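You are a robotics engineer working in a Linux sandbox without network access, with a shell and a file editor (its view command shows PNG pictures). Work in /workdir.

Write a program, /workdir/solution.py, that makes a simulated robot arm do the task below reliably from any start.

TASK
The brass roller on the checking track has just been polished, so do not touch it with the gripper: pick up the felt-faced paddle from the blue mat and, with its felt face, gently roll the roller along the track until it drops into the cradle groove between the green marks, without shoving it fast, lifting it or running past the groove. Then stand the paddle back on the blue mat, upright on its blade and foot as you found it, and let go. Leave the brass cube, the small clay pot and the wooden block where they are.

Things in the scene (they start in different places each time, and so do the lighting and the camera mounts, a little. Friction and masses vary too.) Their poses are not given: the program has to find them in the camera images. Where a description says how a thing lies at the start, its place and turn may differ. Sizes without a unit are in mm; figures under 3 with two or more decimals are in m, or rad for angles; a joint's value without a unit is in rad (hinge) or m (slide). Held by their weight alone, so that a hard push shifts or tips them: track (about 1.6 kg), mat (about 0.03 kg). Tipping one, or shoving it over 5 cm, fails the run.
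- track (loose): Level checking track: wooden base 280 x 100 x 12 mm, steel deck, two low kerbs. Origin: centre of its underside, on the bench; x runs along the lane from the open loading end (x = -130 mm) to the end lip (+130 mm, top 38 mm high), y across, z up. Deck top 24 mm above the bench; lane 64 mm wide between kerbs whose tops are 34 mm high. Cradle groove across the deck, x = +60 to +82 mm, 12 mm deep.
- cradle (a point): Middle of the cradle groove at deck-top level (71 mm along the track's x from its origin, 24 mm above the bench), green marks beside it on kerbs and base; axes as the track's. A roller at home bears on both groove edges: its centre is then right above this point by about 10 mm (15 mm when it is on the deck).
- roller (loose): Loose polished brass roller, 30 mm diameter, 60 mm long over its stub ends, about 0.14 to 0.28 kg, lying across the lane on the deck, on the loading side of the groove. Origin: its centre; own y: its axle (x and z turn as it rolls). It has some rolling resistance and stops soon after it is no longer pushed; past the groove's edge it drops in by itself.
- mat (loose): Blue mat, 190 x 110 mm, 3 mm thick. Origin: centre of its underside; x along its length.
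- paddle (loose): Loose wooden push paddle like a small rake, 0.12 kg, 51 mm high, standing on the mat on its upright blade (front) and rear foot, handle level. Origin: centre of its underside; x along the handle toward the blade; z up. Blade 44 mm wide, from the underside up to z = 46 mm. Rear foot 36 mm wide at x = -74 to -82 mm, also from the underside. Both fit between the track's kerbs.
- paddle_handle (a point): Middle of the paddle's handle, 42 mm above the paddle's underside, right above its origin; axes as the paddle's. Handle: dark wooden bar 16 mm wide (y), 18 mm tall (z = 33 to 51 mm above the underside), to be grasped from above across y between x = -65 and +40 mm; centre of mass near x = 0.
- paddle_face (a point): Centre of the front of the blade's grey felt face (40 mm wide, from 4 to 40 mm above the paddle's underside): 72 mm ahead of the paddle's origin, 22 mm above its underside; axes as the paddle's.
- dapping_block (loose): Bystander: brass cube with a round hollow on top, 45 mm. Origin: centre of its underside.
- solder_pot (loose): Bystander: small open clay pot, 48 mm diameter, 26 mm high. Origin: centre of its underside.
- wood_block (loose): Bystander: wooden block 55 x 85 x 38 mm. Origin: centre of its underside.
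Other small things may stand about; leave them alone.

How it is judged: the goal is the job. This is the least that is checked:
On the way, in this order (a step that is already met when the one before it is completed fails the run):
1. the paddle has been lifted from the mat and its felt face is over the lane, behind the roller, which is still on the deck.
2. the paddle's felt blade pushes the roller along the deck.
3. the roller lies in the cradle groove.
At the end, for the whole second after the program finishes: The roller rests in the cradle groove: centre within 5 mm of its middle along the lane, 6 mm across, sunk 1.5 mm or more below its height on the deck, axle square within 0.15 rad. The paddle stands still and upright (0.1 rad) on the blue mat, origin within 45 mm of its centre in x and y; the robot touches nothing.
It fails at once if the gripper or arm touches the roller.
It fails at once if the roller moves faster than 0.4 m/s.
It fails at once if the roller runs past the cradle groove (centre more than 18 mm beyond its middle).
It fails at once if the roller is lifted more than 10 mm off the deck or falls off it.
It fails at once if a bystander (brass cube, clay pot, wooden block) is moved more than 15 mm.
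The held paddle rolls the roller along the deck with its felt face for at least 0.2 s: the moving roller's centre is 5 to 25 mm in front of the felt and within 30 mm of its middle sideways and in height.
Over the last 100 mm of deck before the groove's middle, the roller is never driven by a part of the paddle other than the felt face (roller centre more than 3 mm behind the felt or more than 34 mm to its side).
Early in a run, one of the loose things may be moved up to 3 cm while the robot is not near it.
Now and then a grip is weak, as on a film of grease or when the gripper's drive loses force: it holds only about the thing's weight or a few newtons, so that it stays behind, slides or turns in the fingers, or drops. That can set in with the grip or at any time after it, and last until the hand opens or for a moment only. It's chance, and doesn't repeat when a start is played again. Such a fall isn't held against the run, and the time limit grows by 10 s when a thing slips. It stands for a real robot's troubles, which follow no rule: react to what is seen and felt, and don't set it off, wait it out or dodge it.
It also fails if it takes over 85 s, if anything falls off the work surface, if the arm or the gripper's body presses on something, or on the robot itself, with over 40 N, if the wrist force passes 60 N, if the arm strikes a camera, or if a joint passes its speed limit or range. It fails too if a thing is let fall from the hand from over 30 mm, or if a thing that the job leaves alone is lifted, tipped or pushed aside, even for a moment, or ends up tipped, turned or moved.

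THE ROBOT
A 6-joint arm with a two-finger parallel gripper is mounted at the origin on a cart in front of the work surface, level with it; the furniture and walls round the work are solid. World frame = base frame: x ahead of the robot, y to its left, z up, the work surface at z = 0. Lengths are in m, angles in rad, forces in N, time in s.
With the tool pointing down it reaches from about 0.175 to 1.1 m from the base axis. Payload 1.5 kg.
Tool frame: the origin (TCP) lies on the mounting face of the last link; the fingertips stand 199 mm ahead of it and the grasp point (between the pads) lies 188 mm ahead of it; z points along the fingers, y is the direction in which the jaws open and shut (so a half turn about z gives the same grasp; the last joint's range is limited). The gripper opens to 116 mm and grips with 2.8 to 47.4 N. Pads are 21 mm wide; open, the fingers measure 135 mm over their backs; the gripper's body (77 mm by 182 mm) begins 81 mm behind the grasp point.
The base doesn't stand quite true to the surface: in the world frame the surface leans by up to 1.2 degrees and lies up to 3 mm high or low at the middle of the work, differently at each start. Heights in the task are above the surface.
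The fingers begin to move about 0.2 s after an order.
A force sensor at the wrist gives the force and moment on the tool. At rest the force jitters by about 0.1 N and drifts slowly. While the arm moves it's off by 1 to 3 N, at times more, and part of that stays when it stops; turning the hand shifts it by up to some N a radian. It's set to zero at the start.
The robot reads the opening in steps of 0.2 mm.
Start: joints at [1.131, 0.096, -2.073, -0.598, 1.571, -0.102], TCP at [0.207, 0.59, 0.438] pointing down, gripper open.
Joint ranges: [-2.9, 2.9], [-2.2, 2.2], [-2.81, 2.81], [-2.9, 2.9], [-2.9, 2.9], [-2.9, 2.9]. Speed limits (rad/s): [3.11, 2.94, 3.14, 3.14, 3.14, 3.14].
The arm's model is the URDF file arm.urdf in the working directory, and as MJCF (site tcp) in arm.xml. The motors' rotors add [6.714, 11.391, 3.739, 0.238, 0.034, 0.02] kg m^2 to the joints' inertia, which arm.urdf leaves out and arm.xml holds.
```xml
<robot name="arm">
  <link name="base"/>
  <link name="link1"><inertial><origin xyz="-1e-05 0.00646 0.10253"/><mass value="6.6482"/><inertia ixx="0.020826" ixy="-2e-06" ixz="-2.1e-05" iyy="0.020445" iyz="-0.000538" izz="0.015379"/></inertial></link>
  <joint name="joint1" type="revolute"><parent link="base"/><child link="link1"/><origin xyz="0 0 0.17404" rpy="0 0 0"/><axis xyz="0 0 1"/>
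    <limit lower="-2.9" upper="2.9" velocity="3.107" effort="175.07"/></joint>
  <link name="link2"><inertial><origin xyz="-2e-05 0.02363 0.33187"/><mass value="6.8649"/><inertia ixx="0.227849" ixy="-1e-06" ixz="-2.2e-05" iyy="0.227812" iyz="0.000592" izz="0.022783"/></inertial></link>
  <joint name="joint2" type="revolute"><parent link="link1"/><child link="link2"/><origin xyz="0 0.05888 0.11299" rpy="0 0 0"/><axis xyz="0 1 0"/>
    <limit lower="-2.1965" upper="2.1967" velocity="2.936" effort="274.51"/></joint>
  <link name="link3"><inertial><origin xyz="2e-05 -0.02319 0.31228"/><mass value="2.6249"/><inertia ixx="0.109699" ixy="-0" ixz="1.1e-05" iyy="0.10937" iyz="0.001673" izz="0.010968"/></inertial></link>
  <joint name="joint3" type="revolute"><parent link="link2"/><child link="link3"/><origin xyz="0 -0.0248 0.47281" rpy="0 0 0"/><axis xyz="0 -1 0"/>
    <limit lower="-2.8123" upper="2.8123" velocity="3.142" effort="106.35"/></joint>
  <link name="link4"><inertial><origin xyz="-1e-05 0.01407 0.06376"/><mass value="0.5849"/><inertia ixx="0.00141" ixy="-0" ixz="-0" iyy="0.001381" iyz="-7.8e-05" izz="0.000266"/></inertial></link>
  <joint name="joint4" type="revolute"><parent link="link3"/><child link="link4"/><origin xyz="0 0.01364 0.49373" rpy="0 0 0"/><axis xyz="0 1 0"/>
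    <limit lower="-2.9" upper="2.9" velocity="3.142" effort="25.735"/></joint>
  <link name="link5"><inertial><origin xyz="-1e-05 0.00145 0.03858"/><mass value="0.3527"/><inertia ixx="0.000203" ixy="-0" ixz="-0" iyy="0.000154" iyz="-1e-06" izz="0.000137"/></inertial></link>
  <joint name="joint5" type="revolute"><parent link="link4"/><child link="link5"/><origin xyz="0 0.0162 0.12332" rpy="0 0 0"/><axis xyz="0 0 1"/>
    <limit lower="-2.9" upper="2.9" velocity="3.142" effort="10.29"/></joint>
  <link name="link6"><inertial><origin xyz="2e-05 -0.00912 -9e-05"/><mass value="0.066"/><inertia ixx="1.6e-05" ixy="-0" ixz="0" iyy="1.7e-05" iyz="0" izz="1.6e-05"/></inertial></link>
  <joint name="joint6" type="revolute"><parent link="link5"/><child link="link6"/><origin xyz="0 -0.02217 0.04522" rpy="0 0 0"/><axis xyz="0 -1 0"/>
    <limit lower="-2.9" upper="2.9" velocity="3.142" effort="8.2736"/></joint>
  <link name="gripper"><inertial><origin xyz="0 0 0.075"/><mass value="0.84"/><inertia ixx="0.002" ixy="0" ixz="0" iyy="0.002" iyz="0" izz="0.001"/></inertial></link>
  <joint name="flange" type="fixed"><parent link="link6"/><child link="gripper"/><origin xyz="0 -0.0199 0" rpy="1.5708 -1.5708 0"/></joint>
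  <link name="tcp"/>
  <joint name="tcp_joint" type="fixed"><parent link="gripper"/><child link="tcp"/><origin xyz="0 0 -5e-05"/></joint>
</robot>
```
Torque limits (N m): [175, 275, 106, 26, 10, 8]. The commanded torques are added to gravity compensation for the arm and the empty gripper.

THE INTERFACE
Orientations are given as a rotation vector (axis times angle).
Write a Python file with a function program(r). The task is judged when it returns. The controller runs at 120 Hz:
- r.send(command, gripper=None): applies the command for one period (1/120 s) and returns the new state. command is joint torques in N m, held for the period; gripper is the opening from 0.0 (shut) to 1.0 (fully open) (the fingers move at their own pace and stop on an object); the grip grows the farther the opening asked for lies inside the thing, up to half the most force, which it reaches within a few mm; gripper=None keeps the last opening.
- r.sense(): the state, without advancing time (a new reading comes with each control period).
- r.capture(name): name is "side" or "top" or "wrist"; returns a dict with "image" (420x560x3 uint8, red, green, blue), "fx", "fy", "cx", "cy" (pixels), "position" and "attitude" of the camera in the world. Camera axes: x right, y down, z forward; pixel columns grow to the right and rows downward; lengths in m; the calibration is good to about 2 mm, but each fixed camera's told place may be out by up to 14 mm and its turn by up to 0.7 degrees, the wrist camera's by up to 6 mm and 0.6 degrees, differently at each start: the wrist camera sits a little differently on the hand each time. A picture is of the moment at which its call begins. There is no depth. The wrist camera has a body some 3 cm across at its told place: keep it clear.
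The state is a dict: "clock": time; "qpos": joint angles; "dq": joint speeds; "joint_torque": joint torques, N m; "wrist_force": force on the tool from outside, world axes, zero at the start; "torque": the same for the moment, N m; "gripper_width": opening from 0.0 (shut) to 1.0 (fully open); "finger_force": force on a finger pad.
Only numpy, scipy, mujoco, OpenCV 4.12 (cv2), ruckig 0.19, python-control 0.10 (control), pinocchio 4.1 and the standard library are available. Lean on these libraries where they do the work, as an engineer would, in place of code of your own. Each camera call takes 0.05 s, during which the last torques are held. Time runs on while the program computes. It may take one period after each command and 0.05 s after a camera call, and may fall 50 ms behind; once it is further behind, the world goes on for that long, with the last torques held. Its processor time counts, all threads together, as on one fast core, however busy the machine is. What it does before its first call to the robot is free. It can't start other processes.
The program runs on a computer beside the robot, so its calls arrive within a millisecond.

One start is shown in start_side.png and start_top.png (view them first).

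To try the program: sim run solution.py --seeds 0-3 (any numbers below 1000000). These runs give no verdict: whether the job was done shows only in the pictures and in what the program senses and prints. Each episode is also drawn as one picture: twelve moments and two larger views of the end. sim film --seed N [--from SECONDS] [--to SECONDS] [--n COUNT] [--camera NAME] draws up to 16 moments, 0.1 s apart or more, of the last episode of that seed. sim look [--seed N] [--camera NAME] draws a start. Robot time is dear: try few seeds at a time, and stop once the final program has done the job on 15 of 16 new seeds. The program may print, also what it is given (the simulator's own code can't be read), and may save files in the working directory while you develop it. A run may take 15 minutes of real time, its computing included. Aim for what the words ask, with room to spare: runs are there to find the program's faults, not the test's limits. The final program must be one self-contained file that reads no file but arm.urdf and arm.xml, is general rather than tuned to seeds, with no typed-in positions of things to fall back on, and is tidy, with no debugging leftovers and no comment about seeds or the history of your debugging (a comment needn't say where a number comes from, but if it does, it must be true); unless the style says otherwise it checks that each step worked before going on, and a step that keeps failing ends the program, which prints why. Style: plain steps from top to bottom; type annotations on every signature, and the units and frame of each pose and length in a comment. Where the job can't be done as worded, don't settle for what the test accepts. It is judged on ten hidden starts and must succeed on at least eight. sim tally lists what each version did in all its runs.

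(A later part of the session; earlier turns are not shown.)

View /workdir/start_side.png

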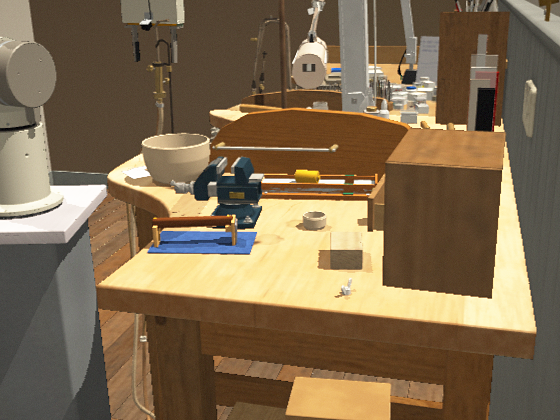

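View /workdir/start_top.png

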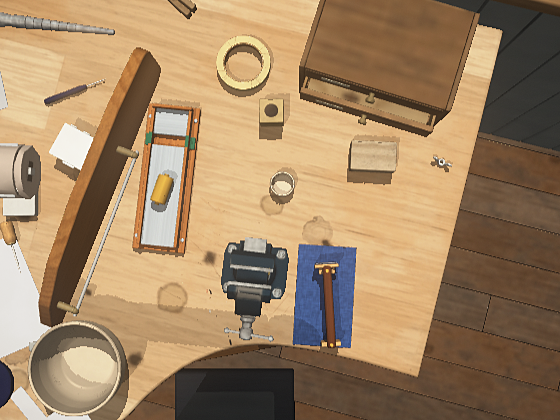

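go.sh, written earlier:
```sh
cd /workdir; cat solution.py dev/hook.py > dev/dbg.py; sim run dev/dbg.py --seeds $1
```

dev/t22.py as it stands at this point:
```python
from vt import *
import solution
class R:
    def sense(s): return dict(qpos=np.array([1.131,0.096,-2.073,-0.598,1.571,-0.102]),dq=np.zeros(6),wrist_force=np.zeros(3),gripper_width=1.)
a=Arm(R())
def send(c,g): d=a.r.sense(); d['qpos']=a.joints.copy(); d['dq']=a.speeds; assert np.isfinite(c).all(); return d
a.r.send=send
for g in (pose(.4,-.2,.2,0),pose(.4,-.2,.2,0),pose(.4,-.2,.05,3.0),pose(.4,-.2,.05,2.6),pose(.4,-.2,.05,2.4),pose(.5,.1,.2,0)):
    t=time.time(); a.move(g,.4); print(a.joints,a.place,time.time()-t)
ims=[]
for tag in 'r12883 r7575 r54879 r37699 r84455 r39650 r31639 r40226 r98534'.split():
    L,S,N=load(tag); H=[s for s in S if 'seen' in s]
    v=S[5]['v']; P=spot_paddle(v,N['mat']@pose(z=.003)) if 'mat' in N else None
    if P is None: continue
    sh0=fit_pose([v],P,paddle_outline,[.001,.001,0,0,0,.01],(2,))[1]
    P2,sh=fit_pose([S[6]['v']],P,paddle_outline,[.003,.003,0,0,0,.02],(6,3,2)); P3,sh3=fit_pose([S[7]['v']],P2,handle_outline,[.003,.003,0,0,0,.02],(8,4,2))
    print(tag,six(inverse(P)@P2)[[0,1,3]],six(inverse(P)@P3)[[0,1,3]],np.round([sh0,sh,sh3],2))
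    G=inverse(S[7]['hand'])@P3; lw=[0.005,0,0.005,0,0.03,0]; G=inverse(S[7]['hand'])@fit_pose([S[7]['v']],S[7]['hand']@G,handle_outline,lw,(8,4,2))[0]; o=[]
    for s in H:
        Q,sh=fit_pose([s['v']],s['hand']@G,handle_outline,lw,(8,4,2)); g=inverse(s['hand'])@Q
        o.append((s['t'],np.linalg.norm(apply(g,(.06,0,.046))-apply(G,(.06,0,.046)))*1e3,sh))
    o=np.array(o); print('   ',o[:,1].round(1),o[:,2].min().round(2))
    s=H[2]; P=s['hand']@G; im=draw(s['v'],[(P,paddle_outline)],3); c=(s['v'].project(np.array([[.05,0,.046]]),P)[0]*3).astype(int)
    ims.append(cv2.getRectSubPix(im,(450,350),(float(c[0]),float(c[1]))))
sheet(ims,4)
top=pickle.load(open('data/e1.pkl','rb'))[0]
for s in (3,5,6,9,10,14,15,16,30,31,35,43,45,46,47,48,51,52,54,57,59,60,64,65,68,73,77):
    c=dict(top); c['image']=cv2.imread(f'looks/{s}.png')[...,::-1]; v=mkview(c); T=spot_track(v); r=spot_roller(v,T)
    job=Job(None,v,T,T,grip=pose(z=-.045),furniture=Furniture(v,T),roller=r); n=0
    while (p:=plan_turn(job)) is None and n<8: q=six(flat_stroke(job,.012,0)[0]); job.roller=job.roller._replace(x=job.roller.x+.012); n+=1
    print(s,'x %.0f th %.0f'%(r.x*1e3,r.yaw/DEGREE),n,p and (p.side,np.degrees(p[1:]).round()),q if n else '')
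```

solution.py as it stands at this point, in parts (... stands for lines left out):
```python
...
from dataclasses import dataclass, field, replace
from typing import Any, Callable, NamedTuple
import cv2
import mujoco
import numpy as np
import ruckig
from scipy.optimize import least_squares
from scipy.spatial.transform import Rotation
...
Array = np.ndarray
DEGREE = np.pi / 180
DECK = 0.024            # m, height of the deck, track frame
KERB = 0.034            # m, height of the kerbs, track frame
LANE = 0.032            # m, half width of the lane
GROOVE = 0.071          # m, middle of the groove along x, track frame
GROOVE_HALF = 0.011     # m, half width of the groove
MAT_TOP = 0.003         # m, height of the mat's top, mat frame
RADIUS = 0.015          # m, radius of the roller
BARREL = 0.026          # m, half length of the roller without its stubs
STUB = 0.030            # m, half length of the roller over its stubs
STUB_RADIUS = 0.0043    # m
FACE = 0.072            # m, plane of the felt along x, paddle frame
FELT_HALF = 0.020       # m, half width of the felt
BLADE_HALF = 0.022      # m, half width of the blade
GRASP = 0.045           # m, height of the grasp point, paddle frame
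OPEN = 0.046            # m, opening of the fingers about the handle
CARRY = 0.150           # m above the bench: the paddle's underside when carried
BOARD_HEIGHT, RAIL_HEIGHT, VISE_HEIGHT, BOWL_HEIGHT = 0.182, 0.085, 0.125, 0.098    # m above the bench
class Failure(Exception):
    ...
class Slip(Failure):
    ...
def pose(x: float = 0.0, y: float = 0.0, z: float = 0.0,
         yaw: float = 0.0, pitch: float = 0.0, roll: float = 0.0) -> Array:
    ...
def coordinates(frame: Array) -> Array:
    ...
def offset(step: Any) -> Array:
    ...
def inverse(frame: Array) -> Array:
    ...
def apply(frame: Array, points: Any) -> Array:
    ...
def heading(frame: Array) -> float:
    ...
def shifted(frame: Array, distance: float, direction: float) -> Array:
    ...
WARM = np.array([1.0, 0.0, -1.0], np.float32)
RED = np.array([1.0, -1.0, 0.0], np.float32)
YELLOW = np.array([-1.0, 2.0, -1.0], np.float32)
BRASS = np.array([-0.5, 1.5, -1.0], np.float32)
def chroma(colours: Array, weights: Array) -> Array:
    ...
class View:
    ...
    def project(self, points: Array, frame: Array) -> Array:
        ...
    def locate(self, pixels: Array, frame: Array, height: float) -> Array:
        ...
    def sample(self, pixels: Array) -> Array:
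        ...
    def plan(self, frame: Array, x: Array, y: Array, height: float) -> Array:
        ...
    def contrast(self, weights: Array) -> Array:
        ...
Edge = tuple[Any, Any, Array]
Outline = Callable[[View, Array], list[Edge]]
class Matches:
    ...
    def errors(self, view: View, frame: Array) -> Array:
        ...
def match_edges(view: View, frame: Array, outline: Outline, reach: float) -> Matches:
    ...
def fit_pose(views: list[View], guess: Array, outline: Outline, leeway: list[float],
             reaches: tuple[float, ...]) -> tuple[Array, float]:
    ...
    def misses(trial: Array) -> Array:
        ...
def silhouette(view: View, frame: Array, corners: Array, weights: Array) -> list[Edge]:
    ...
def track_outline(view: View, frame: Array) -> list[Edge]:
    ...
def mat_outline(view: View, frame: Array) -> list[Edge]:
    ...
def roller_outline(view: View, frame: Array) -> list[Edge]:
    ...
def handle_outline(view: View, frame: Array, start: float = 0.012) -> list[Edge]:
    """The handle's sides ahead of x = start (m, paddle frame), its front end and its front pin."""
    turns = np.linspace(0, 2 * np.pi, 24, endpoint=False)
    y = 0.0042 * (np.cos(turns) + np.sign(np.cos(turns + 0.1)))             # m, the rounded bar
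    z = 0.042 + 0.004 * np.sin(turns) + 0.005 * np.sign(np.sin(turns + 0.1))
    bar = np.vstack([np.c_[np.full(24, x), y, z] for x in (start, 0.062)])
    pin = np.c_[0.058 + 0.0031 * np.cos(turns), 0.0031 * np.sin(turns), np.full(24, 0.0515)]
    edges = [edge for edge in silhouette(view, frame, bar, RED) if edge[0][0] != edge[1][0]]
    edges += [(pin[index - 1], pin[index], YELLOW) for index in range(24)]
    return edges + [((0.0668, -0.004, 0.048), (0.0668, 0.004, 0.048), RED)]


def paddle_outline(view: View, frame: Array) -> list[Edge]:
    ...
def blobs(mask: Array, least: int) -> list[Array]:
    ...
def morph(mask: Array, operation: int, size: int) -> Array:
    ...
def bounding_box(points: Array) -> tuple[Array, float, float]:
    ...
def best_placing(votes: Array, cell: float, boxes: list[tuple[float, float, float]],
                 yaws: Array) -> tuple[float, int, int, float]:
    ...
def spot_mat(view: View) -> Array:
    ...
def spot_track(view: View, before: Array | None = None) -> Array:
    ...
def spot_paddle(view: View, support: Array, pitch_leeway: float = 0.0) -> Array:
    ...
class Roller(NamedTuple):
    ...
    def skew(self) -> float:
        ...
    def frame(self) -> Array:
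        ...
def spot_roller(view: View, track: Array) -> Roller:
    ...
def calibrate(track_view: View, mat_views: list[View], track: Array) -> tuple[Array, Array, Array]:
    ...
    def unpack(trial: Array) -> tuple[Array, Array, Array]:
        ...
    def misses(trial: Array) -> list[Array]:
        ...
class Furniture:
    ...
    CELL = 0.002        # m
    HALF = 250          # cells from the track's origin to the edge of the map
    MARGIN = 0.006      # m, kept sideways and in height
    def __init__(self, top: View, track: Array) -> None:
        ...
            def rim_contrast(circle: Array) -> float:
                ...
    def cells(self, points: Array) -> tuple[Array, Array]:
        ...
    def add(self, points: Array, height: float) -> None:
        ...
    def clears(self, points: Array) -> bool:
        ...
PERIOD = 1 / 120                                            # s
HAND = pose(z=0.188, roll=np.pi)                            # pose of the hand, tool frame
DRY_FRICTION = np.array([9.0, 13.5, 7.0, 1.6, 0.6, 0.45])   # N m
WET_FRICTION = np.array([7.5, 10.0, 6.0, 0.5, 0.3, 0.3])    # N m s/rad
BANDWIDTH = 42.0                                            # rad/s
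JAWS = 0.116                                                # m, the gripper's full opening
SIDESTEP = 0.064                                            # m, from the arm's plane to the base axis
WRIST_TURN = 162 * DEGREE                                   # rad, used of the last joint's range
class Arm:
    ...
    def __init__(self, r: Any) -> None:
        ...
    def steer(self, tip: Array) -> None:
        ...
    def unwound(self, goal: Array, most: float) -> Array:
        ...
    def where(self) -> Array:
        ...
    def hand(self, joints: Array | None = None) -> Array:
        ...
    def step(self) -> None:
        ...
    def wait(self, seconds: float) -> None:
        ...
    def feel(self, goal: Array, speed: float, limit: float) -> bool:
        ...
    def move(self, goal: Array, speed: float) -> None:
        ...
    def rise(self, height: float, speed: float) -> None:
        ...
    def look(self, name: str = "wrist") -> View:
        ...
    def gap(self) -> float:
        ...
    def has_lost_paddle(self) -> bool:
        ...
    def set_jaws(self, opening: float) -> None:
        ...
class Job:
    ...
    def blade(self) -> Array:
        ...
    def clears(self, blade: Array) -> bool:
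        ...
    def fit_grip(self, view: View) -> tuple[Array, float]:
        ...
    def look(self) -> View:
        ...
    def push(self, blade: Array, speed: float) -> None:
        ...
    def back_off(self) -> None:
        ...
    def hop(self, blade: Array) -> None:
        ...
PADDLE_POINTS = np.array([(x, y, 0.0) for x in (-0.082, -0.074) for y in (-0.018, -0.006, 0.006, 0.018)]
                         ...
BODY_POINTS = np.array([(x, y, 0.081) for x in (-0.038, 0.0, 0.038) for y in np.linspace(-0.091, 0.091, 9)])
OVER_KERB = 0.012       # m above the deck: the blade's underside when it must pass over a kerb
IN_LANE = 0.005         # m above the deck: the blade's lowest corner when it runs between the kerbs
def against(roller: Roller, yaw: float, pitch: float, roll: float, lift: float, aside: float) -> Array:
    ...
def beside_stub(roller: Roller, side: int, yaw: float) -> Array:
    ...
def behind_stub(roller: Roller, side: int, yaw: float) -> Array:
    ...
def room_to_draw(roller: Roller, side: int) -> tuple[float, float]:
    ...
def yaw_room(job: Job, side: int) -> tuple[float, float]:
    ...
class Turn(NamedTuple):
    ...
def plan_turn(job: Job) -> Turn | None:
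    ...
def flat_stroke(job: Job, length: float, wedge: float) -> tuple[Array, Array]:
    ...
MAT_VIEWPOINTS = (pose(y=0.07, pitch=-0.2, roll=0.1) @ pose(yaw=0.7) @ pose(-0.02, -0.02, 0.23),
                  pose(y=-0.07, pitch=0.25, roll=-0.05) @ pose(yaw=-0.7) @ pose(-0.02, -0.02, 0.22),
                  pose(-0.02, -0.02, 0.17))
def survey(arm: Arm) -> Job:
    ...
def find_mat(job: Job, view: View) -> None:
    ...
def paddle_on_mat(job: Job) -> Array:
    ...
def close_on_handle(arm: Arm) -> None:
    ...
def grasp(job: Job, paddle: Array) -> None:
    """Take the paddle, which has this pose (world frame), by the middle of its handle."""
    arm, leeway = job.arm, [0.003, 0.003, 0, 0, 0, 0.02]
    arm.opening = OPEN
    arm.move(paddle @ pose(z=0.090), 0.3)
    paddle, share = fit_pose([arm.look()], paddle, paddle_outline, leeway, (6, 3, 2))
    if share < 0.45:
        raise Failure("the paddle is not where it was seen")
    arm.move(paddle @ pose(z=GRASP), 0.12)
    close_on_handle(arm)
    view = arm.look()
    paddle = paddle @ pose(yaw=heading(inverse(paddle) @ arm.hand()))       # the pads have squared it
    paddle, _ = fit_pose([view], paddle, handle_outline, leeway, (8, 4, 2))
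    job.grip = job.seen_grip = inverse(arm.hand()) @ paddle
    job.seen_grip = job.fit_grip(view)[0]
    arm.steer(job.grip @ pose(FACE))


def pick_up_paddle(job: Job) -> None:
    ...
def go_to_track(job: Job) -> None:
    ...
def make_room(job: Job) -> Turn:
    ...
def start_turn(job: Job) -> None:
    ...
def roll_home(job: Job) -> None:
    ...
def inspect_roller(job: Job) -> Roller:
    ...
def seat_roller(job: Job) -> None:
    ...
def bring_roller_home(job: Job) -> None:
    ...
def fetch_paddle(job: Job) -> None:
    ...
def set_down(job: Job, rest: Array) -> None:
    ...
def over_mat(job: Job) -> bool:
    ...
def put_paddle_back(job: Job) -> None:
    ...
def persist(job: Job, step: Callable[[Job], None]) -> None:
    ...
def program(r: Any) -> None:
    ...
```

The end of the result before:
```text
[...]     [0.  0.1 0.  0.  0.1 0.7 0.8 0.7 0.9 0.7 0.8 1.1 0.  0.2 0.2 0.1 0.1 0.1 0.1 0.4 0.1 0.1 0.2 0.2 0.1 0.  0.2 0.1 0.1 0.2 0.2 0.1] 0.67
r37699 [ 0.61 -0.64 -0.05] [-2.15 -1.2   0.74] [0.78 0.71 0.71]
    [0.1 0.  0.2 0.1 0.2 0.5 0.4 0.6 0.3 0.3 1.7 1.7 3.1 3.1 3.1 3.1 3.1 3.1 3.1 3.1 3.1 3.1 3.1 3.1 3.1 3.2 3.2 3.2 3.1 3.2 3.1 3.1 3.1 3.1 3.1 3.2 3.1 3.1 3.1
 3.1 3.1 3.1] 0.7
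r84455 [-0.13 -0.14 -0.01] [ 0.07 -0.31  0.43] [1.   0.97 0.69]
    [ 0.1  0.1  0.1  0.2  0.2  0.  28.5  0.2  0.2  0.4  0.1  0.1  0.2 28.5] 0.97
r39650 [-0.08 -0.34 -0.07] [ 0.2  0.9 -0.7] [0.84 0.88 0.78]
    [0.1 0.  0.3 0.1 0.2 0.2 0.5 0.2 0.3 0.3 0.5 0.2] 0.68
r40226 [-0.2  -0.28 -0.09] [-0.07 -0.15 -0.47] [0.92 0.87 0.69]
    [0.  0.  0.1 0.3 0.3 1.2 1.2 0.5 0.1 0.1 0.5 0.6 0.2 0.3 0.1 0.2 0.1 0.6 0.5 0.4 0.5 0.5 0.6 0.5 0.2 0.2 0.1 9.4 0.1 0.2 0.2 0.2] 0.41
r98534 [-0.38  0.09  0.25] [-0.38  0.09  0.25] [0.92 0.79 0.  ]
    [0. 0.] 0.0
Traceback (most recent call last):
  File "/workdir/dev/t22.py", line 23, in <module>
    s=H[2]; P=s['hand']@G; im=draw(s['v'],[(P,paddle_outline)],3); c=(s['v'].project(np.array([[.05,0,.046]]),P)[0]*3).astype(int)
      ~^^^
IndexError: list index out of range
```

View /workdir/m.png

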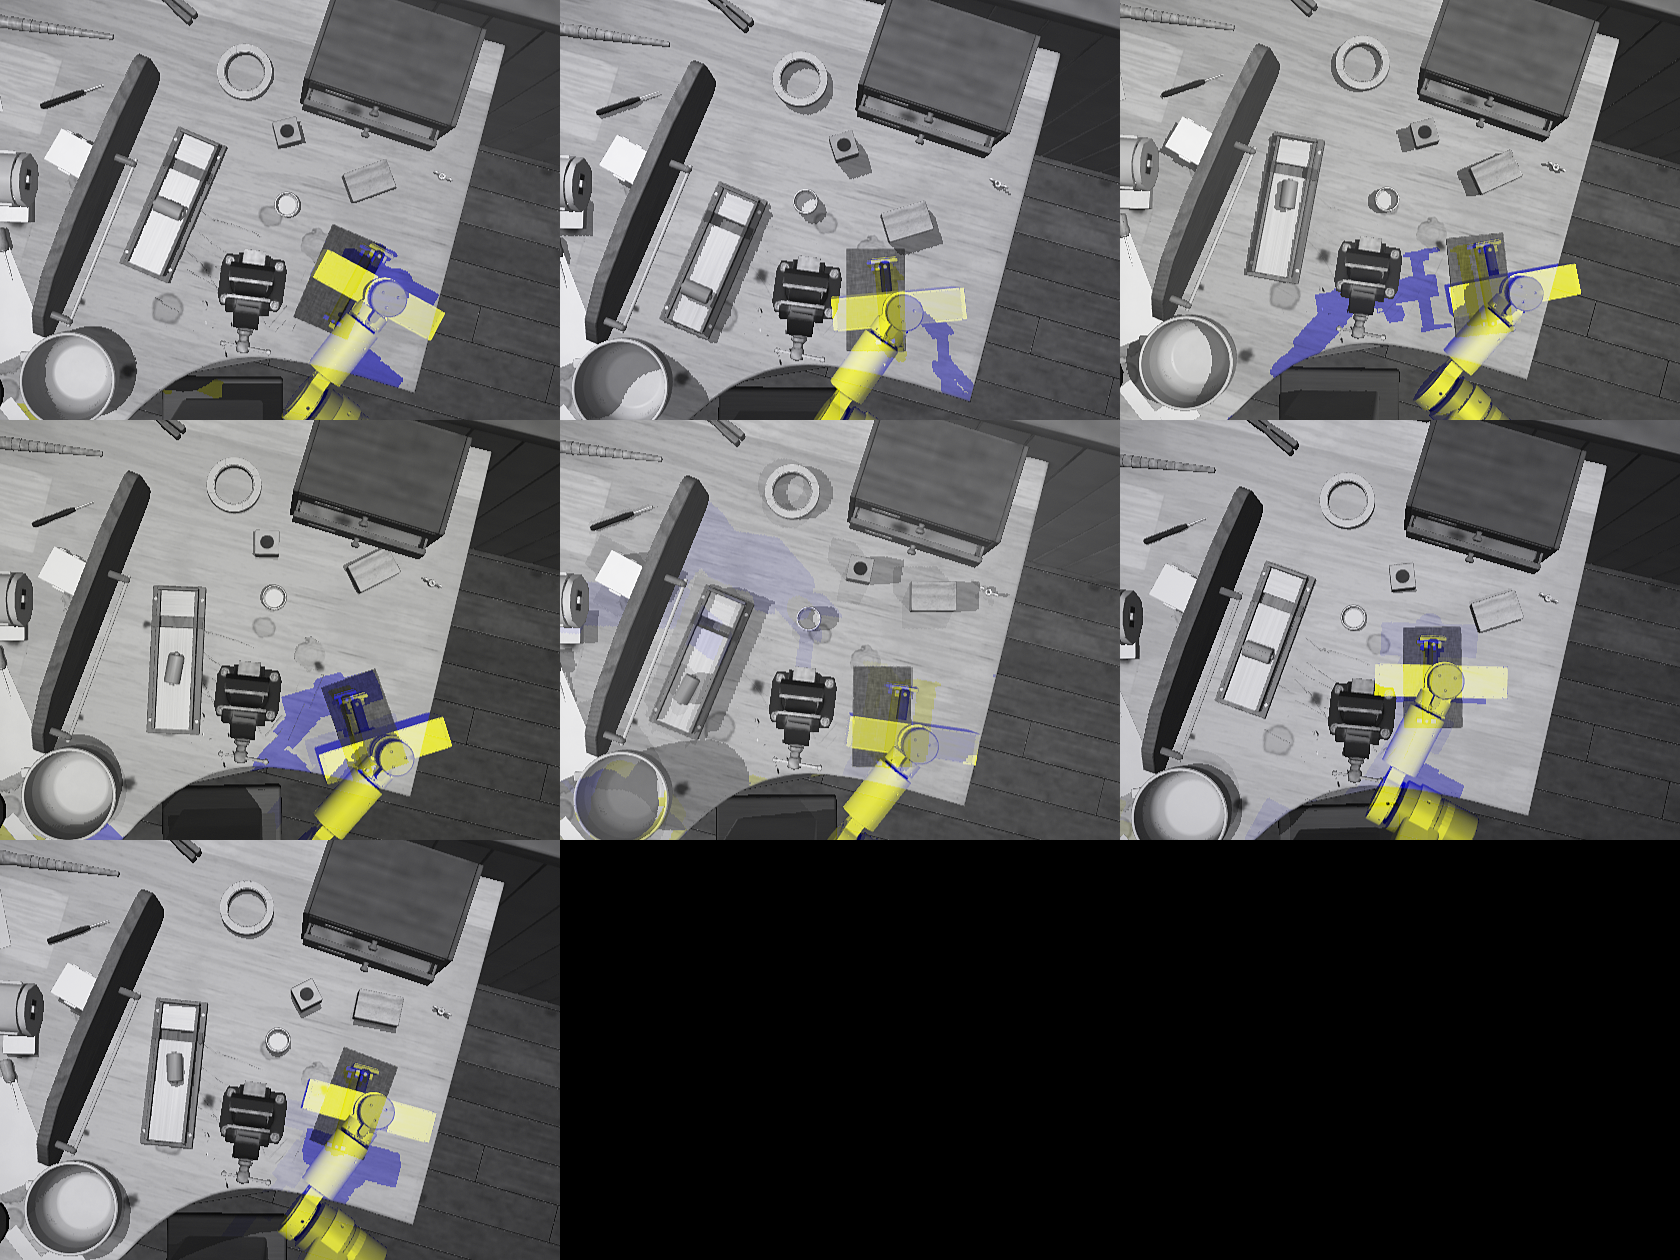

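```bash
cd /workdir && python - <<'E'
s=open('solution.py').read()
a="paddle, share = fit_pose([arm.look()], paddle, paddle_outline, leeway, (6, 3, 2))"
assert a in s
s=s.replace(a,"paddle, share = fit_pose([arm.look()], paddle, handle_outline, leeway, (7, 4, 2))")
open('solution.py','w').write(s)
E
sed -i "s/ r40226 r98534/ r40226/; s/fit_pose(\[S\[6\]\['v'\]\],P,paddle_outline,\[.003,.003,0,0,0,.02\],(6,3,2))/fit_pose([S[6]['v']],P,handle_outline,[.003,.003,0,0,0,.02],(7,4,2))/; /print('   ',o/d" dev/t22.py; python dev/t22.py | tail -n +7
```

```text
r12883 [ 0.24  0.4  -0.58] [ 0.17 -1.05  0.43] [0.94 0.83 0.7 ]
r7575 [-2.84  0.28 -0.52] [-2.94 -0.41  0.35] [0.73 0.86 0.72]
r54879 [ 0.02 -0.01 -0.63] [-0.21 -0.51  0.41] [0.95 0.78 0.69]
r37699 [-1.96 -0.07 -0.47] [-2.15 -1.19  0.72] [0.78 0.84 0.71]
r84455 [ 0.12  0.33 -0.44] [ 0.07 -0.3   0.43] [1.   0.88 0.69]
r39650 [ 0.3  -0.08 -0.41] [ 0.2  0.9 -0.7] [0.84 0.93 0.78]
r40226 [ 0.06 -0.01 -0.33] [-0.07 -0.13 -0.49] [0.92 0.93 0.69]
3 x -34 th 11 0 (1, array([  5., -10.,  30.])) 
5 x -41 th 10 0 (1, array([  4., -10.,  32.])) 
6 x -11 th 2 0 (1, array([ -4., -10.,  32.])) 
9 x 9 th 10 0 (1, array([  4., -10.,  22.])) 
10 x -71 th 2 0 (1, array([ -4., -10.,  36.])) 
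14 x 7 th 8 0 (1, array([  2., -10.,  22.])) 
15 x -34 th 13 0 (1, array([  7., -10.,  42.])) 
16 x -59 th 9 0 (1, array([  3., -10.,  34.])) 
30 x 24 th 3 0 (1, array([ -3., -10.,  26.])) 
31 x 4 th 5 0 (1, array([ -1., -10.,  26.])) 
35 x -89 th 11 0 (1, array([  5., -10.,  16.])) 
43 x -18 th -8 0 (-1, array([ -2., -10.,  30.])) 
45 x -34 th 14 0 (1, array([  8., -10.,  16.])) 
46 x -42 th 2 0 (1, array([ -4., -10.,  38.])) 
47 x -32 th 1 0 (1, array([ -5., -10.,  44.])) 
48 x -40 th -4 0 (1, array([-10., -10.,  24.])) 
51 x -1 th 0 0 (1, array([ 6., -2., 44.])) 
52 x -56 th -5 5 (1, array([ -2., -10.,  44.])) [-50.26   0.    29.     0.    33.     0.  ]
54 x -47 th 8 0 (1, array([  2., -10.,  26.])) 
57 x -48 th -4 0 (1, array([ -4., -10.,  44.])) 
59 x -68 th 14 0 (1, array([  8., -10.,  36.])) 
60 x -11 th -1 0 (-1, array([  5., -10.,  28.])) 
64 x -43 th -5 0 (1, array([-11., -10.,  38.])) 
65 x 20 th 5 0 (1, array([ -1., -10.,  16.])) 
68 x -8 th -0 0 (1, array([ -6., -10.,  32.])) 
73 x -52 th 1 0 (1, array([ -5., -10.,  18.])) 
77 x -42 th -10 0 (1, array([-16., -10.,  22.]))
```

```bash
cd /workdir && for w in 0.0040 0.0039; do sed -i -E "s/y = 0\.00[0-9]+ \* \(np.cos/y = $w * (np.cos/" solution.py; python dev/t22.py | sed -n 7,13p; done
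```

```text
r12883 [ 0.14 -0.27 -0.04] [ 0.07 -0.78  0.1 ] [0.97 1.   0.98]
r7575 [-2.85 -0.23 -0.02] [-2.94  0.09 -0.06] [0.77 1.   1.  ]
r54879 [ 0.02 -0.55 -0.06] [-0.22 -0.    0.04] [0.97 1.   0.99]
r37699 [-1.97 -0.57 -0.08] [-2.16 -0.69  0.19] [0.78 1.   0.99]
r84455 [ 0.13 -0.1  -0.01] [0.08 0.18 0.01] [1.   1.   0.99]
r39650 [ 0.3  -0.61 -0.1 ] [ 0.21  0.26 -0.26] [0.93 0.98 0.97]
r40226 [ 0.11 -0.34 -0.13] [-0.02 -0.66 -0.1 ] [0.94 0.94 0.93]
r12883 [ 0.16 -0.38  0.05] [ 0.09 -0.98  0.23] [0.95 0.99 0.97]
r7575 [-2.85 -0.37  0.14] [-2.94  0.14 -0.13] [0.76 1.   0.99]
r54879 [ 0.02 -0.64  0.03] [-0.22 -0.16  0.17] [0.97 1.   0.99]
r37699 [-1.97 -0.68 -0.05] [-2.16 -0.55 -0.03] [0.77 1.   0.99]
r84455 [ 0.12 -0.19  0.07] [ 0.07 -0.02  0.17] [1.   1.   0.97]
r39650 [ 0.31 -0.9   0.15] [ 0.22  0.08 -0.15] [0.9  0.93 0.89]
r40226 [ 0.16 -0.64  0.07] [ 0.04 -0.51 -0.35] [0.95 0.93 0.92]
```

```bash
cd /workdir && sed -i -E "s/y = 0\.00[0-9]+ \* \(np.cos(.*)  +# m, the rounded/y = 0.004 * (np.cos\1   # m, the rounded/" solution.py && grep -n "rounded bar" solution.py && sh dev/go.sh 52,65,79,9
```

```text
260:    y = 0.004 * (np.cos(turns) + np.sign(np.cos(turns + 0.1)))              # m, the rounded bar
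seed 52: ran (56.97 s, 0.22 s of it while the program computed)
  peaks (forces smoothed over 0.04 s; joint_speed as a share of its limit): {'wrist_N': 3.58, 'joint_speed': 0.85}
  printed:
    Done: the roller is in the cradle and the paddle stands on the mat.
    r84455 survey@0 pick_up_paddle@7 go_to_track@11 start_turn@13 make_room@13 roll_home@32 seat_roller@40 put_paddle_back@50 set_down@52
    mount [ 0.2 -1.6 -2.4 -0.1  0.   0.2] grip dev [0.142 0.397 1.3  ] share 0.74 lat 30.7
seed 65: ran (61.71 s, 0.17 s of it while the program computed)
  peaks (forces smoothed over 0.04 s; joint_speed as a share of its limit): {'wrist_N': 3.67, 'joint_speed': 0.68}
  printed:
    Trying again at 24 s: the hand or the paddle met something on its way.
    Trying again at 31 s: the hand or the paddle met something on its way.
    Done: the roller is in the cradle and the paddle stands on the mat.
    r98534 survey@0 pick_up_paddle@7 go_to_track@13 start_turn@16 make_room@16 roll_home@22 go_to_track@24 start_turn@26 make_room@26 roll_home@28 go_to_track@31 start_turn@33 make_room@33 roll_home@35 seat_roller@45 put_paddle_back@55 set_down@57
    mount [ 3.3 -1.8  0.7 -0.6 -0.2 -0.4] grip dev [0.244 0.488 3.   ] share 0.77 lat 31.4
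seed 79: ran (31.87 s, 0.13 s of it while the program computed)
  peaks (forces smoothed over 0.04 s; joint_speed as a share of its limit): {'wrist_N': 8.99, 'joint_speed': 0.78}
  printed:
    Done: the roller is in the cradle and the paddle stands on the mat.
    r31639 survey@0 pick_up_paddle@7 go_to_track@12 roll_home@14 seat_roller@23 put_paddle_back@25 set_down@27
    mount [-0.4 -1.8 -1.6 -0.5  0.3  0.3] grip dev [0.144 0.301 0.5  ] share 0.98 lat 1.6
seed 9: ran (47.85 s, 0.23 s of it while the program computed)
  peaks (forces smoothed over 0.04 s; joint_speed as a share of its limit): {'wrist_N': 2.82, 'joint_speed': 0.57}
  printed:
    Done: the roller is in the cradle and the paddle stands on the mat.
    r40226 survey@0 pick_up_paddle@7 go_to_track@11 start_turn@13 make_room@13 roll_home@19 seat_roller@32 put_paddle_back@41 set_down@43
    mount [-1.9  0.5  0.8 -0.2 -0.1 -0.2] grip dev [0.418 0.394 4.4  ] share 0.48 lat 31.0
seed 9 drawn, picture: /workdir/pics/film_20_9.png
seed 52 drawn, picture: /workdir/pics/film_20_52.png
seed 65 drawn, picture: /workdir/pics/film_20_65.png
seed 79 drawn, picture: /workdir/pics/film_20_79.png
4 run
```

```bash
cd /workdir && for t in r84455 r98534 r40226 r31639; do echo == $t; cat data/$t.txt; done; cat dev/pk.py; python dev/pk.py r31639
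```

View /workdir/pics/film_20_65.png

```text
== r84455
0.0 >> survey
7.2 >> pick_up_paddle
11.4 >> go_to_track
13.3 >> start_turn
13.3 >> make_room
16.0 [-86.1   0.   29.    0.   33.    0. ] R -43.5 0.3 -4.3 rel [30.2  0.3 31.5] F [-0.2  0.  -0.9]
17.1 [-73.8  -0.   29.    0.   33.    0. ] R -31.3 0.3 -3.8 rel [30.2  0.3 31.5] F [-0.3  0.1 -1. ]
18.2 [-61.5  -0.   29.   -0.   33.    0. ] R -19.0 0.2 -3.1 rel [30.2  0.2 31.5] F [-0.3  0.  -1.1]
19.3 [-49.3   0.   29.    0.   33.    0. ] R -6.7 0.1 -2.3 rel [30.2  0.1 31.5] F [-0.2 -0.  -0.8]
20.4 [-37.   0.  29.  -0.  33.   0.] R 5.5 0.1 -2.0 rel [30.2  0.1 31.5] F [-0.4  0.3 -0.9]
24.0 [-22.5 -21.5  36.    1.    0.    0. ] R 8.1 -5.3 -1.3 rel [30.9 15.7  3. ] F [-0.2 -0.1 -1.1]
24.8 [-21.  -26.8  36.    1.    0.    0. ] R 9.3 -8.5 -1.6 rel [30.6 17.8  3. ] F [-0.2 -0.1 -1.1]
25.6 [-19.8 -28.8  36.    1.    0.    0. ] R 10.7 -9.1 -1.1 rel [30.9 19.2  3. ] F [-0.  -0.1 -1.3]
25.9 [-24.8 -28.9  36.    1.    0.    0. ] R 10.8 -9.1 -1.1 rel [36.  19.2  3. ] F [-0.1 -0.1 -1.1]
27.0 [-11.2 -37.9  36.    3.9   0.    0. ] R 12.5 -8.6 3.9 rel [25.7 27.6  3. ] F [-0.  -0.1 -1.1]
27.5 [ -7.1 -39.2  36.    8.9   0.   -0. ] R 14.3 -8.4 8.7 rel [25.8 27.1  3. ] F [-0.2  0.  -1.1]
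28.0 [ -2.6 -40.6  36.   13.7   0.    0. ] R 16.1 -8.2 13.5 rel [25.8 27.   3. ] F [-0.1  0.  -1. ]
28.5 [  2.  -41.6  36.   18.5   0.    0. ] R 17.7 -7.8 18.3 rel [25.7 27.1  3. ] F [-0.2  0.  -1.4]
29.0 [  6.4 -42.3  36.   23.3   0.    0. ] R 19.3 -7.0 22.9 rel [25.8 27.4  3. ] F [-0.1  0.  -1.1]
29.5 [ 10.8 -42.2  36.   27.9   0.    0. ] R 20.8 -6.1 27.6 rel [25.7 27.3  3. ] F [ 0.   0.1 -1.3]
30.0 [ 15.2 -41.9  36.   32.6   0.    0. ] R 22.2 -5.1 32.2 rel [25.8 27.2  3. ] F [ 0.  -0.2 -1.3]
30.6 [ 19.6 -41.3  36.   37.2   0.    0. ] R 23.7 -4.0 36.9 rel [25.8 27.2  3. ] F [-0.1 -0.1 -1.3]
31.1 [ 24.  -40.3  36.   41.9   0.    0. ] R 25.1 -2.9 41.7 rel [25.8 27.2  3. ] F [ 0.1 -0.1 -1.3]
31.5 [ 27.7 -39.7  36.   44.    0.    0. ] R 26.4 -1.8 45.7 rel [25.4 28.2  3. ] F [-0.2  0.  -1.2]
31.8 [ 30.7 -39.3  36.   44.    0.    0. ] R 27.7 -0.8 49.7 rel [24.6 29.8  3. ] F [-0.1 -0.2 -1.4]
32.1 [ 32.  -39.7  36.   44.    0.    0. ] R 28.2 -0.7 50.8 rel [24.3 30.7  3. ] F [-0.3 -0.3 -1.3]
32.1 >> roll_home
35.4 [ -2.9  -1.7  29.  -19.4  33.   -0. ] R 32.9 -3.6 50.8 rel [23.4 10.  27.1] F [-0.1  0.1 -1.2]
36.0 [  4.4  -1.6  29.  -19.2  33.    0. ] R 37.1 -3.6 55.9 rel [21.   8.9 25.5] F [-0.2  0.2 -0.7]
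37.1 [ 15.4  -1.2  31.7 -14.1  20.    7. ] R 41.0 -3.3 60.4 rel [21.3  6.1 14.9] F [-0.   0.1 -1. ]
37.9 [19.4 -0.8 31.7 -9.6 20.   7. ] R 45.0 -3.6 65.2 rel [21.6  3.4 15.3] F [-0.2  0.  -0.9]
38.8 [23.5 -0.4 31.7 -4.8 20.   7. ] R 48.9 -3.7 69.3 rel [21.5  0.8 15.6] F [-0.   0.  -0.9]
40.0 [31.3 -0.1 29.  -0.7 20.  -0. ] R 55.6 -5.2 75.8 rel [19.5 -4.8 17.7] F [ 0.   0.3 -1.1]
40.4 [36.5  0.  29.  -0.  20.  -0. ] R 69.5 -4.4 87.2 rel [28.8 -4.4 17.5] F [ 0.1 -0.1 -1.1]
40.4 >> seat_roller
49.9 >> put_paddle_back
51.8 >> set_down
== r98534
0.0 >> survey
7.3 >> pick_up_paddle
13.3 >> go_to_track
16.1 >> start_turn
16.1 >> make_room
18.4 [ -9.2 -25.7  36.   -2.    0.    0. ] R 22.2 -12.3 3.9 rel [30.9 14.5  3. ] F [-0.2  0.  -1.1]
18.8 [-14.2 -25.5  36.   -2.    0.    0. ] R 22.2 -12.4 3.9 rel [36.  14.4  3. ] F [-0.2  0.1 -1.1]
20.1 [  2.7 -43.   36.    8.9   0.    0. ] R 24.3 -11.8 9.3 rel [26.2 27.5  3. ] F [-0.1  0.2 -1.1]
20.6 [  7.7 -44.   36.   14.3   0.    0. ] R 26.5 -11.2 14.2 rel [26.2 27.2  3. ] F [-0.1 -0.  -1.3]
21.0 [ 11.7 -45.1  36.   16.    0.    0. ] R 28.4 -10.7 18.8 rel [25.6 28.5  3. ] F [-0.1 -0.  -1.1]
21.3 [ 14.9 -46.2  36.   16.    0.    0. ] R 30.1 -10.2 22.8 rel [24.6 30.4  3. ] F [-0.3  0.  -1.1]
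21.6 [ 15.9 -46.9  36.   16.    0.    0. ] R 30.7 -10.0 23.6 rel [24.4 31.4  3. ] F [-0.4  0.  -1.1]
21.6 >> roll_home
24.3 >> go_to_track
26.1 >> start_turn
26.1 >> make_room
28.0 [ -2.9 -33.2  36.   17.8   0.   -0. ] R 31.0 -8.8 23.6 rel [39.7 12.9  3. ] F [-0.1  0.1 -1. ]
28.0 >> roll_home
31.3 >> go_to_track
33.2 >> start_turn
33.2 >> make_room
35.0 [ -2.6 -32.2  36.   18.    0.   -0. ] R 31.4 -7.7 24.1 rel [39.9 12.8  3. ] F [ 0.   0.1 -1. ]
35.0 >> roll_home
38.5 [  4.8  -3.6  29.  -46.2  20.    0. ] R 36.4 -9.7 27.1 rel [21.3 18.6 18.4] F [-0.1  0.9 -0.6]
39.4 [ 11.3  -3.4  29.  -42.9  20.   -0. ] R 41.1 -7.6 36.0 rel [19.8 17.2 17.8] F [ 0.1  0.7 -0.8]
40.4 [ 17.   -2.8  29.  -34.   20.    0. ] R 44.9 -5.8 45.5 rel [19.9 13.  17.9] F [ 0.2  0.3 -0.9]
41.4 [ 21.7  -2.1  29.  -24.5  20.   -0. ] R 48.6 -4.9 53.1 rel [20.7  8.6 18.2] F [ 0.1  0.2 -0.9]
42.3 [ 26.   -1.5  29.  -16.9  20.    0. ] R 52.1 -4.3 59.9 rel [20.9  4.8 18.2] F [ 0.1  0.3 -1.2]
43.3 [ 29.7  -0.9  29.  -10.1  20.    0. ] R 55.8 -4.3 65.7 rel [21.3  1.2 18.4] F [ 0.3  0.1 -1. ]
44.2 [33.4 -0.4 29.  -4.3 20.   0. ] R 58.5 -4.6 71.6 rel [20.4 -2.3 18.1] F [ 0.3  0.  -1.3]
45.0 [34.9  0.  29.   0.  20.  -0. ] R 61.8 -4.9 74.3 rel [21.9 -4.9 18.5] F [ 0.3  0.2 -0.9]
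45.4 [38.7  0.  29.  -0.  20.  -0. ] R 70.5 -4.6 86.4 rel [27.9 -4.6 16.2] F [ 0.2  0.  -1.3]
45.4 >> seat_roller
54.6 >> put_paddle_back
56.5 >> set_down
== r40226
0.0 >> survey
7.2 >> pick_up_paddle
11.3 >> go_to_track
13.0 >> start_turn
13.0 >> make_room
15.3 [-18.9 -26.2  36.    2.2   0.   -0. ] R 11.4 -11.2 8.5 rel [30.9 13.8  3. ] F [-0.5 -0.4 -1.1]
15.7 [-23.9 -26.4  36.    2.2   0.    0. ] R 11.6 -11.2 8.5 rel [36.1 13.9  3. ] F [-0.5 -0.2 -1.3]
17.0 [ -5.4 -43.3  36.   13.5   0.   -0. ] R 14.0 -10.3 13.5 rel [26.6 27.5  3. ] F [-0.3 -0.5 -1.3]
17.5 [ -0.1 -43.7  36.   18.5   0.    0. ] R 16.3 -9.4 18.6 rel [26.4 27.4  3. ] F [-0.4 -0.7 -1.3]
18.0 [  4.7 -44.2  36.   22.    0.    0. ] R 18.7 -8.4 23.6 rel [26.4 27.9  3. ] F [-0.4 -0.5 -1.4]
18.3 [  8.6 -44.7  36.   22.    0.    0. ] R 20.2 -7.6 28.4 rel [24.7 30.   3. ] F [-0.5 -0.4 -1.2]
18.6 [ 10.  -45.5  36.   22.    0.    0. ] R 20.8 -7.7 29.9 rel [24.2 31.   3. ] F [-0.5 -0.5 -1.3]
18.6 >> roll_home
23.5 [ -3.9  -3.2  29.  -40.1  20.    0. ] R 26.2 -6.6 38.1 rel [20.3 16.8 18. ] F [-0.6 -0.  -1.2]
24.4 [  2.   -2.6  29.  -31.9  20.    0. ] R 30.0 -5.3 46.8 rel [20.2 12.5 18. ] F [-0.5 -0.1 -1. ]
25.4 [  6.8  -2.   29.  -23.2  20.   -0. ] R 33.8 -4.5 53.4 rel [20.9  8.3 18.2] F [-0.7 -0.2 -1.1]
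26.3 [ 11.1  -1.4  29.  -16.6  20.    0. ] R 37.5 -4.0 58.6 rel [21.   5.1 18.3] F [-0.4 -0.2 -1.1]
27.2 [ 15.   -1.   29.  -11.4  20.    0. ] R 41.6 -4.1 63.0 rel [21.6  2.2 18.5] F [-0.2 -0.4 -1.3]
28.1 [19.2 -0.6 29.  -7.  20.   0. ] R 44.8 -4.2 67.9 rel [20.9 -0.5 18.2] F [-0.6 -0.4 -1.3]
29.0 [22.3 -0.2 29.  -2.1 20.  -0. ] R 48.0 -4.7 71.2 rel [20.9 -3.5 18.2] F [-0.5 -0.5 -1.4]
30.0 [30.7  0.  29.   0.  20.   0. ] R 55.3 -5.2 76.6 rel [19.6 -5.2 17.8] F [-0.4 -0.3 -1.1]
30.4 [36.7  0.  29.  -0.  20.   0. ] R 65.7 -5.8 80.8 rel [24.2 -5.8 18.2] F [ 0.1 -0.3 -1.3]
31.7 [49.7  0.  29.   0.   0.   0. ] R 70.1 -4.8 89.3 rel [20.3 -4.8  6.1] F [-0.3 -0.2 -1.3]
31.7 >> seat_roller
40.7 >> put_paddle_back
42.7 >> set_down
== r31639
0.0 >> survey
7.4 >> pick_up_paddle
11.5 >> go_to_track
13.6 >> roll_home
17.2 [-60.1   0.   33.9   0.   33.   13. ] R -35.3 -0.5 -89.8 rel [18.   3.5 17.4] F [-0.2 -0.3 -1.2]
19.9 [-20.4  -0.   33.9   0.    0.   13. ] R -2.1 -0.3 -89.2 rel [18.3  0.9  5. ] F [ 0.2 -0.2 -1.1]
21.4 [12.5 -0.  33.9 -0.   0.  13. ] R 31.0 0.3 -89.1 rel [18.5  1.4  4.9] F [ 0.1 -0.2 -1.4]
23.0 [45.6 -0.  33.9  0.   0.  13. ] R 70.2 1.4 89.7 rel [24.6  1.6  0.7] F [-0.  -0.4 -1. ]
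23.0 >> seat_roller
24.5 >> put_paddle_back
26.7 >> set_down
from vt import *
for tag in sys.argv[1:]:
    L,S,N=load(tag); F=L[:,13:16]; n=np.linalg.norm(cv2.blur(F,(1,5)),axis=1); k=n.argmax(); print(tag,'peak',L[k,0],F[k], 'times>5N',np.unique(L[n>5,0].round(1)))
    for i in range(k-24,k+30,4): print('   ',L[i,0].round(2),F[i].round(1),(L[i,21:24]*1e3).round(1),L[i,19:21].round(2))
r31639 peak 10.225 [-2.2896  1.6109 11.468 ] times>5N [10.2]
    9.93 [ 0.2 -0.1  0.6] [ 490.9 -382.1   45. ] [ 0.14 23.7 ]
    9.96 [-0.1 -0.2  0.5] [ 490.9 -382.1   45. ] [ 0.14 23.7 ]
    9.99 [ 0.2 -0.   0.2] [ 490.9 -382.1   45. ] [ 0.14 23.7 ]
    10.02 [ 0.1 -0.   0.3] [ 490.9 -382.1   45. ] [ 0.14 23.7 ]
    10.11 [ 0.  -0.1  0.7] [ 563.  -384.5    0.3] [ 0.14 23.7 ]
    10.14 [-0.1 -0.1  0.4] [ 563.  -384.5    0.3] [ 0.14 23.7 ]
    10.22 [-2.3  1.6 11.5] [ 563.  -384.5    0.4] [ 0.14 23.7 ]
    10.26 [ 0.5 -0.4 -1.1] [ 563.  -384.5    0.7] [ 0.14 23.7 ]
    10.29 [ 0.3  0.  -2.2] [ 563.  -384.5    1.9] [ 0.14 23.7 ]
    10.32 [ 0.   0.3 -1.2] [ 563.  -384.5    3.8] [ 0.14 23.7 ]
    10.36 [-0.3 -0.5 -0.2] [ 563.  -384.5    6.2] [ 0.14 23.7 ]
    10.39 [-0.2 -0.3 -0.7] [ 563.  -384.5    8.6] [ 0.14 23.7 ]
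    10.42 [ 0.2 -0.3 -0.8] [ 563.  -384.5   10.5] [ 0.14 23.7 ]
    10.46 [ 0.4 -0.4 -0.3] [ 563.  -384.5   11.6] [ 0.14 23.7 ]
```

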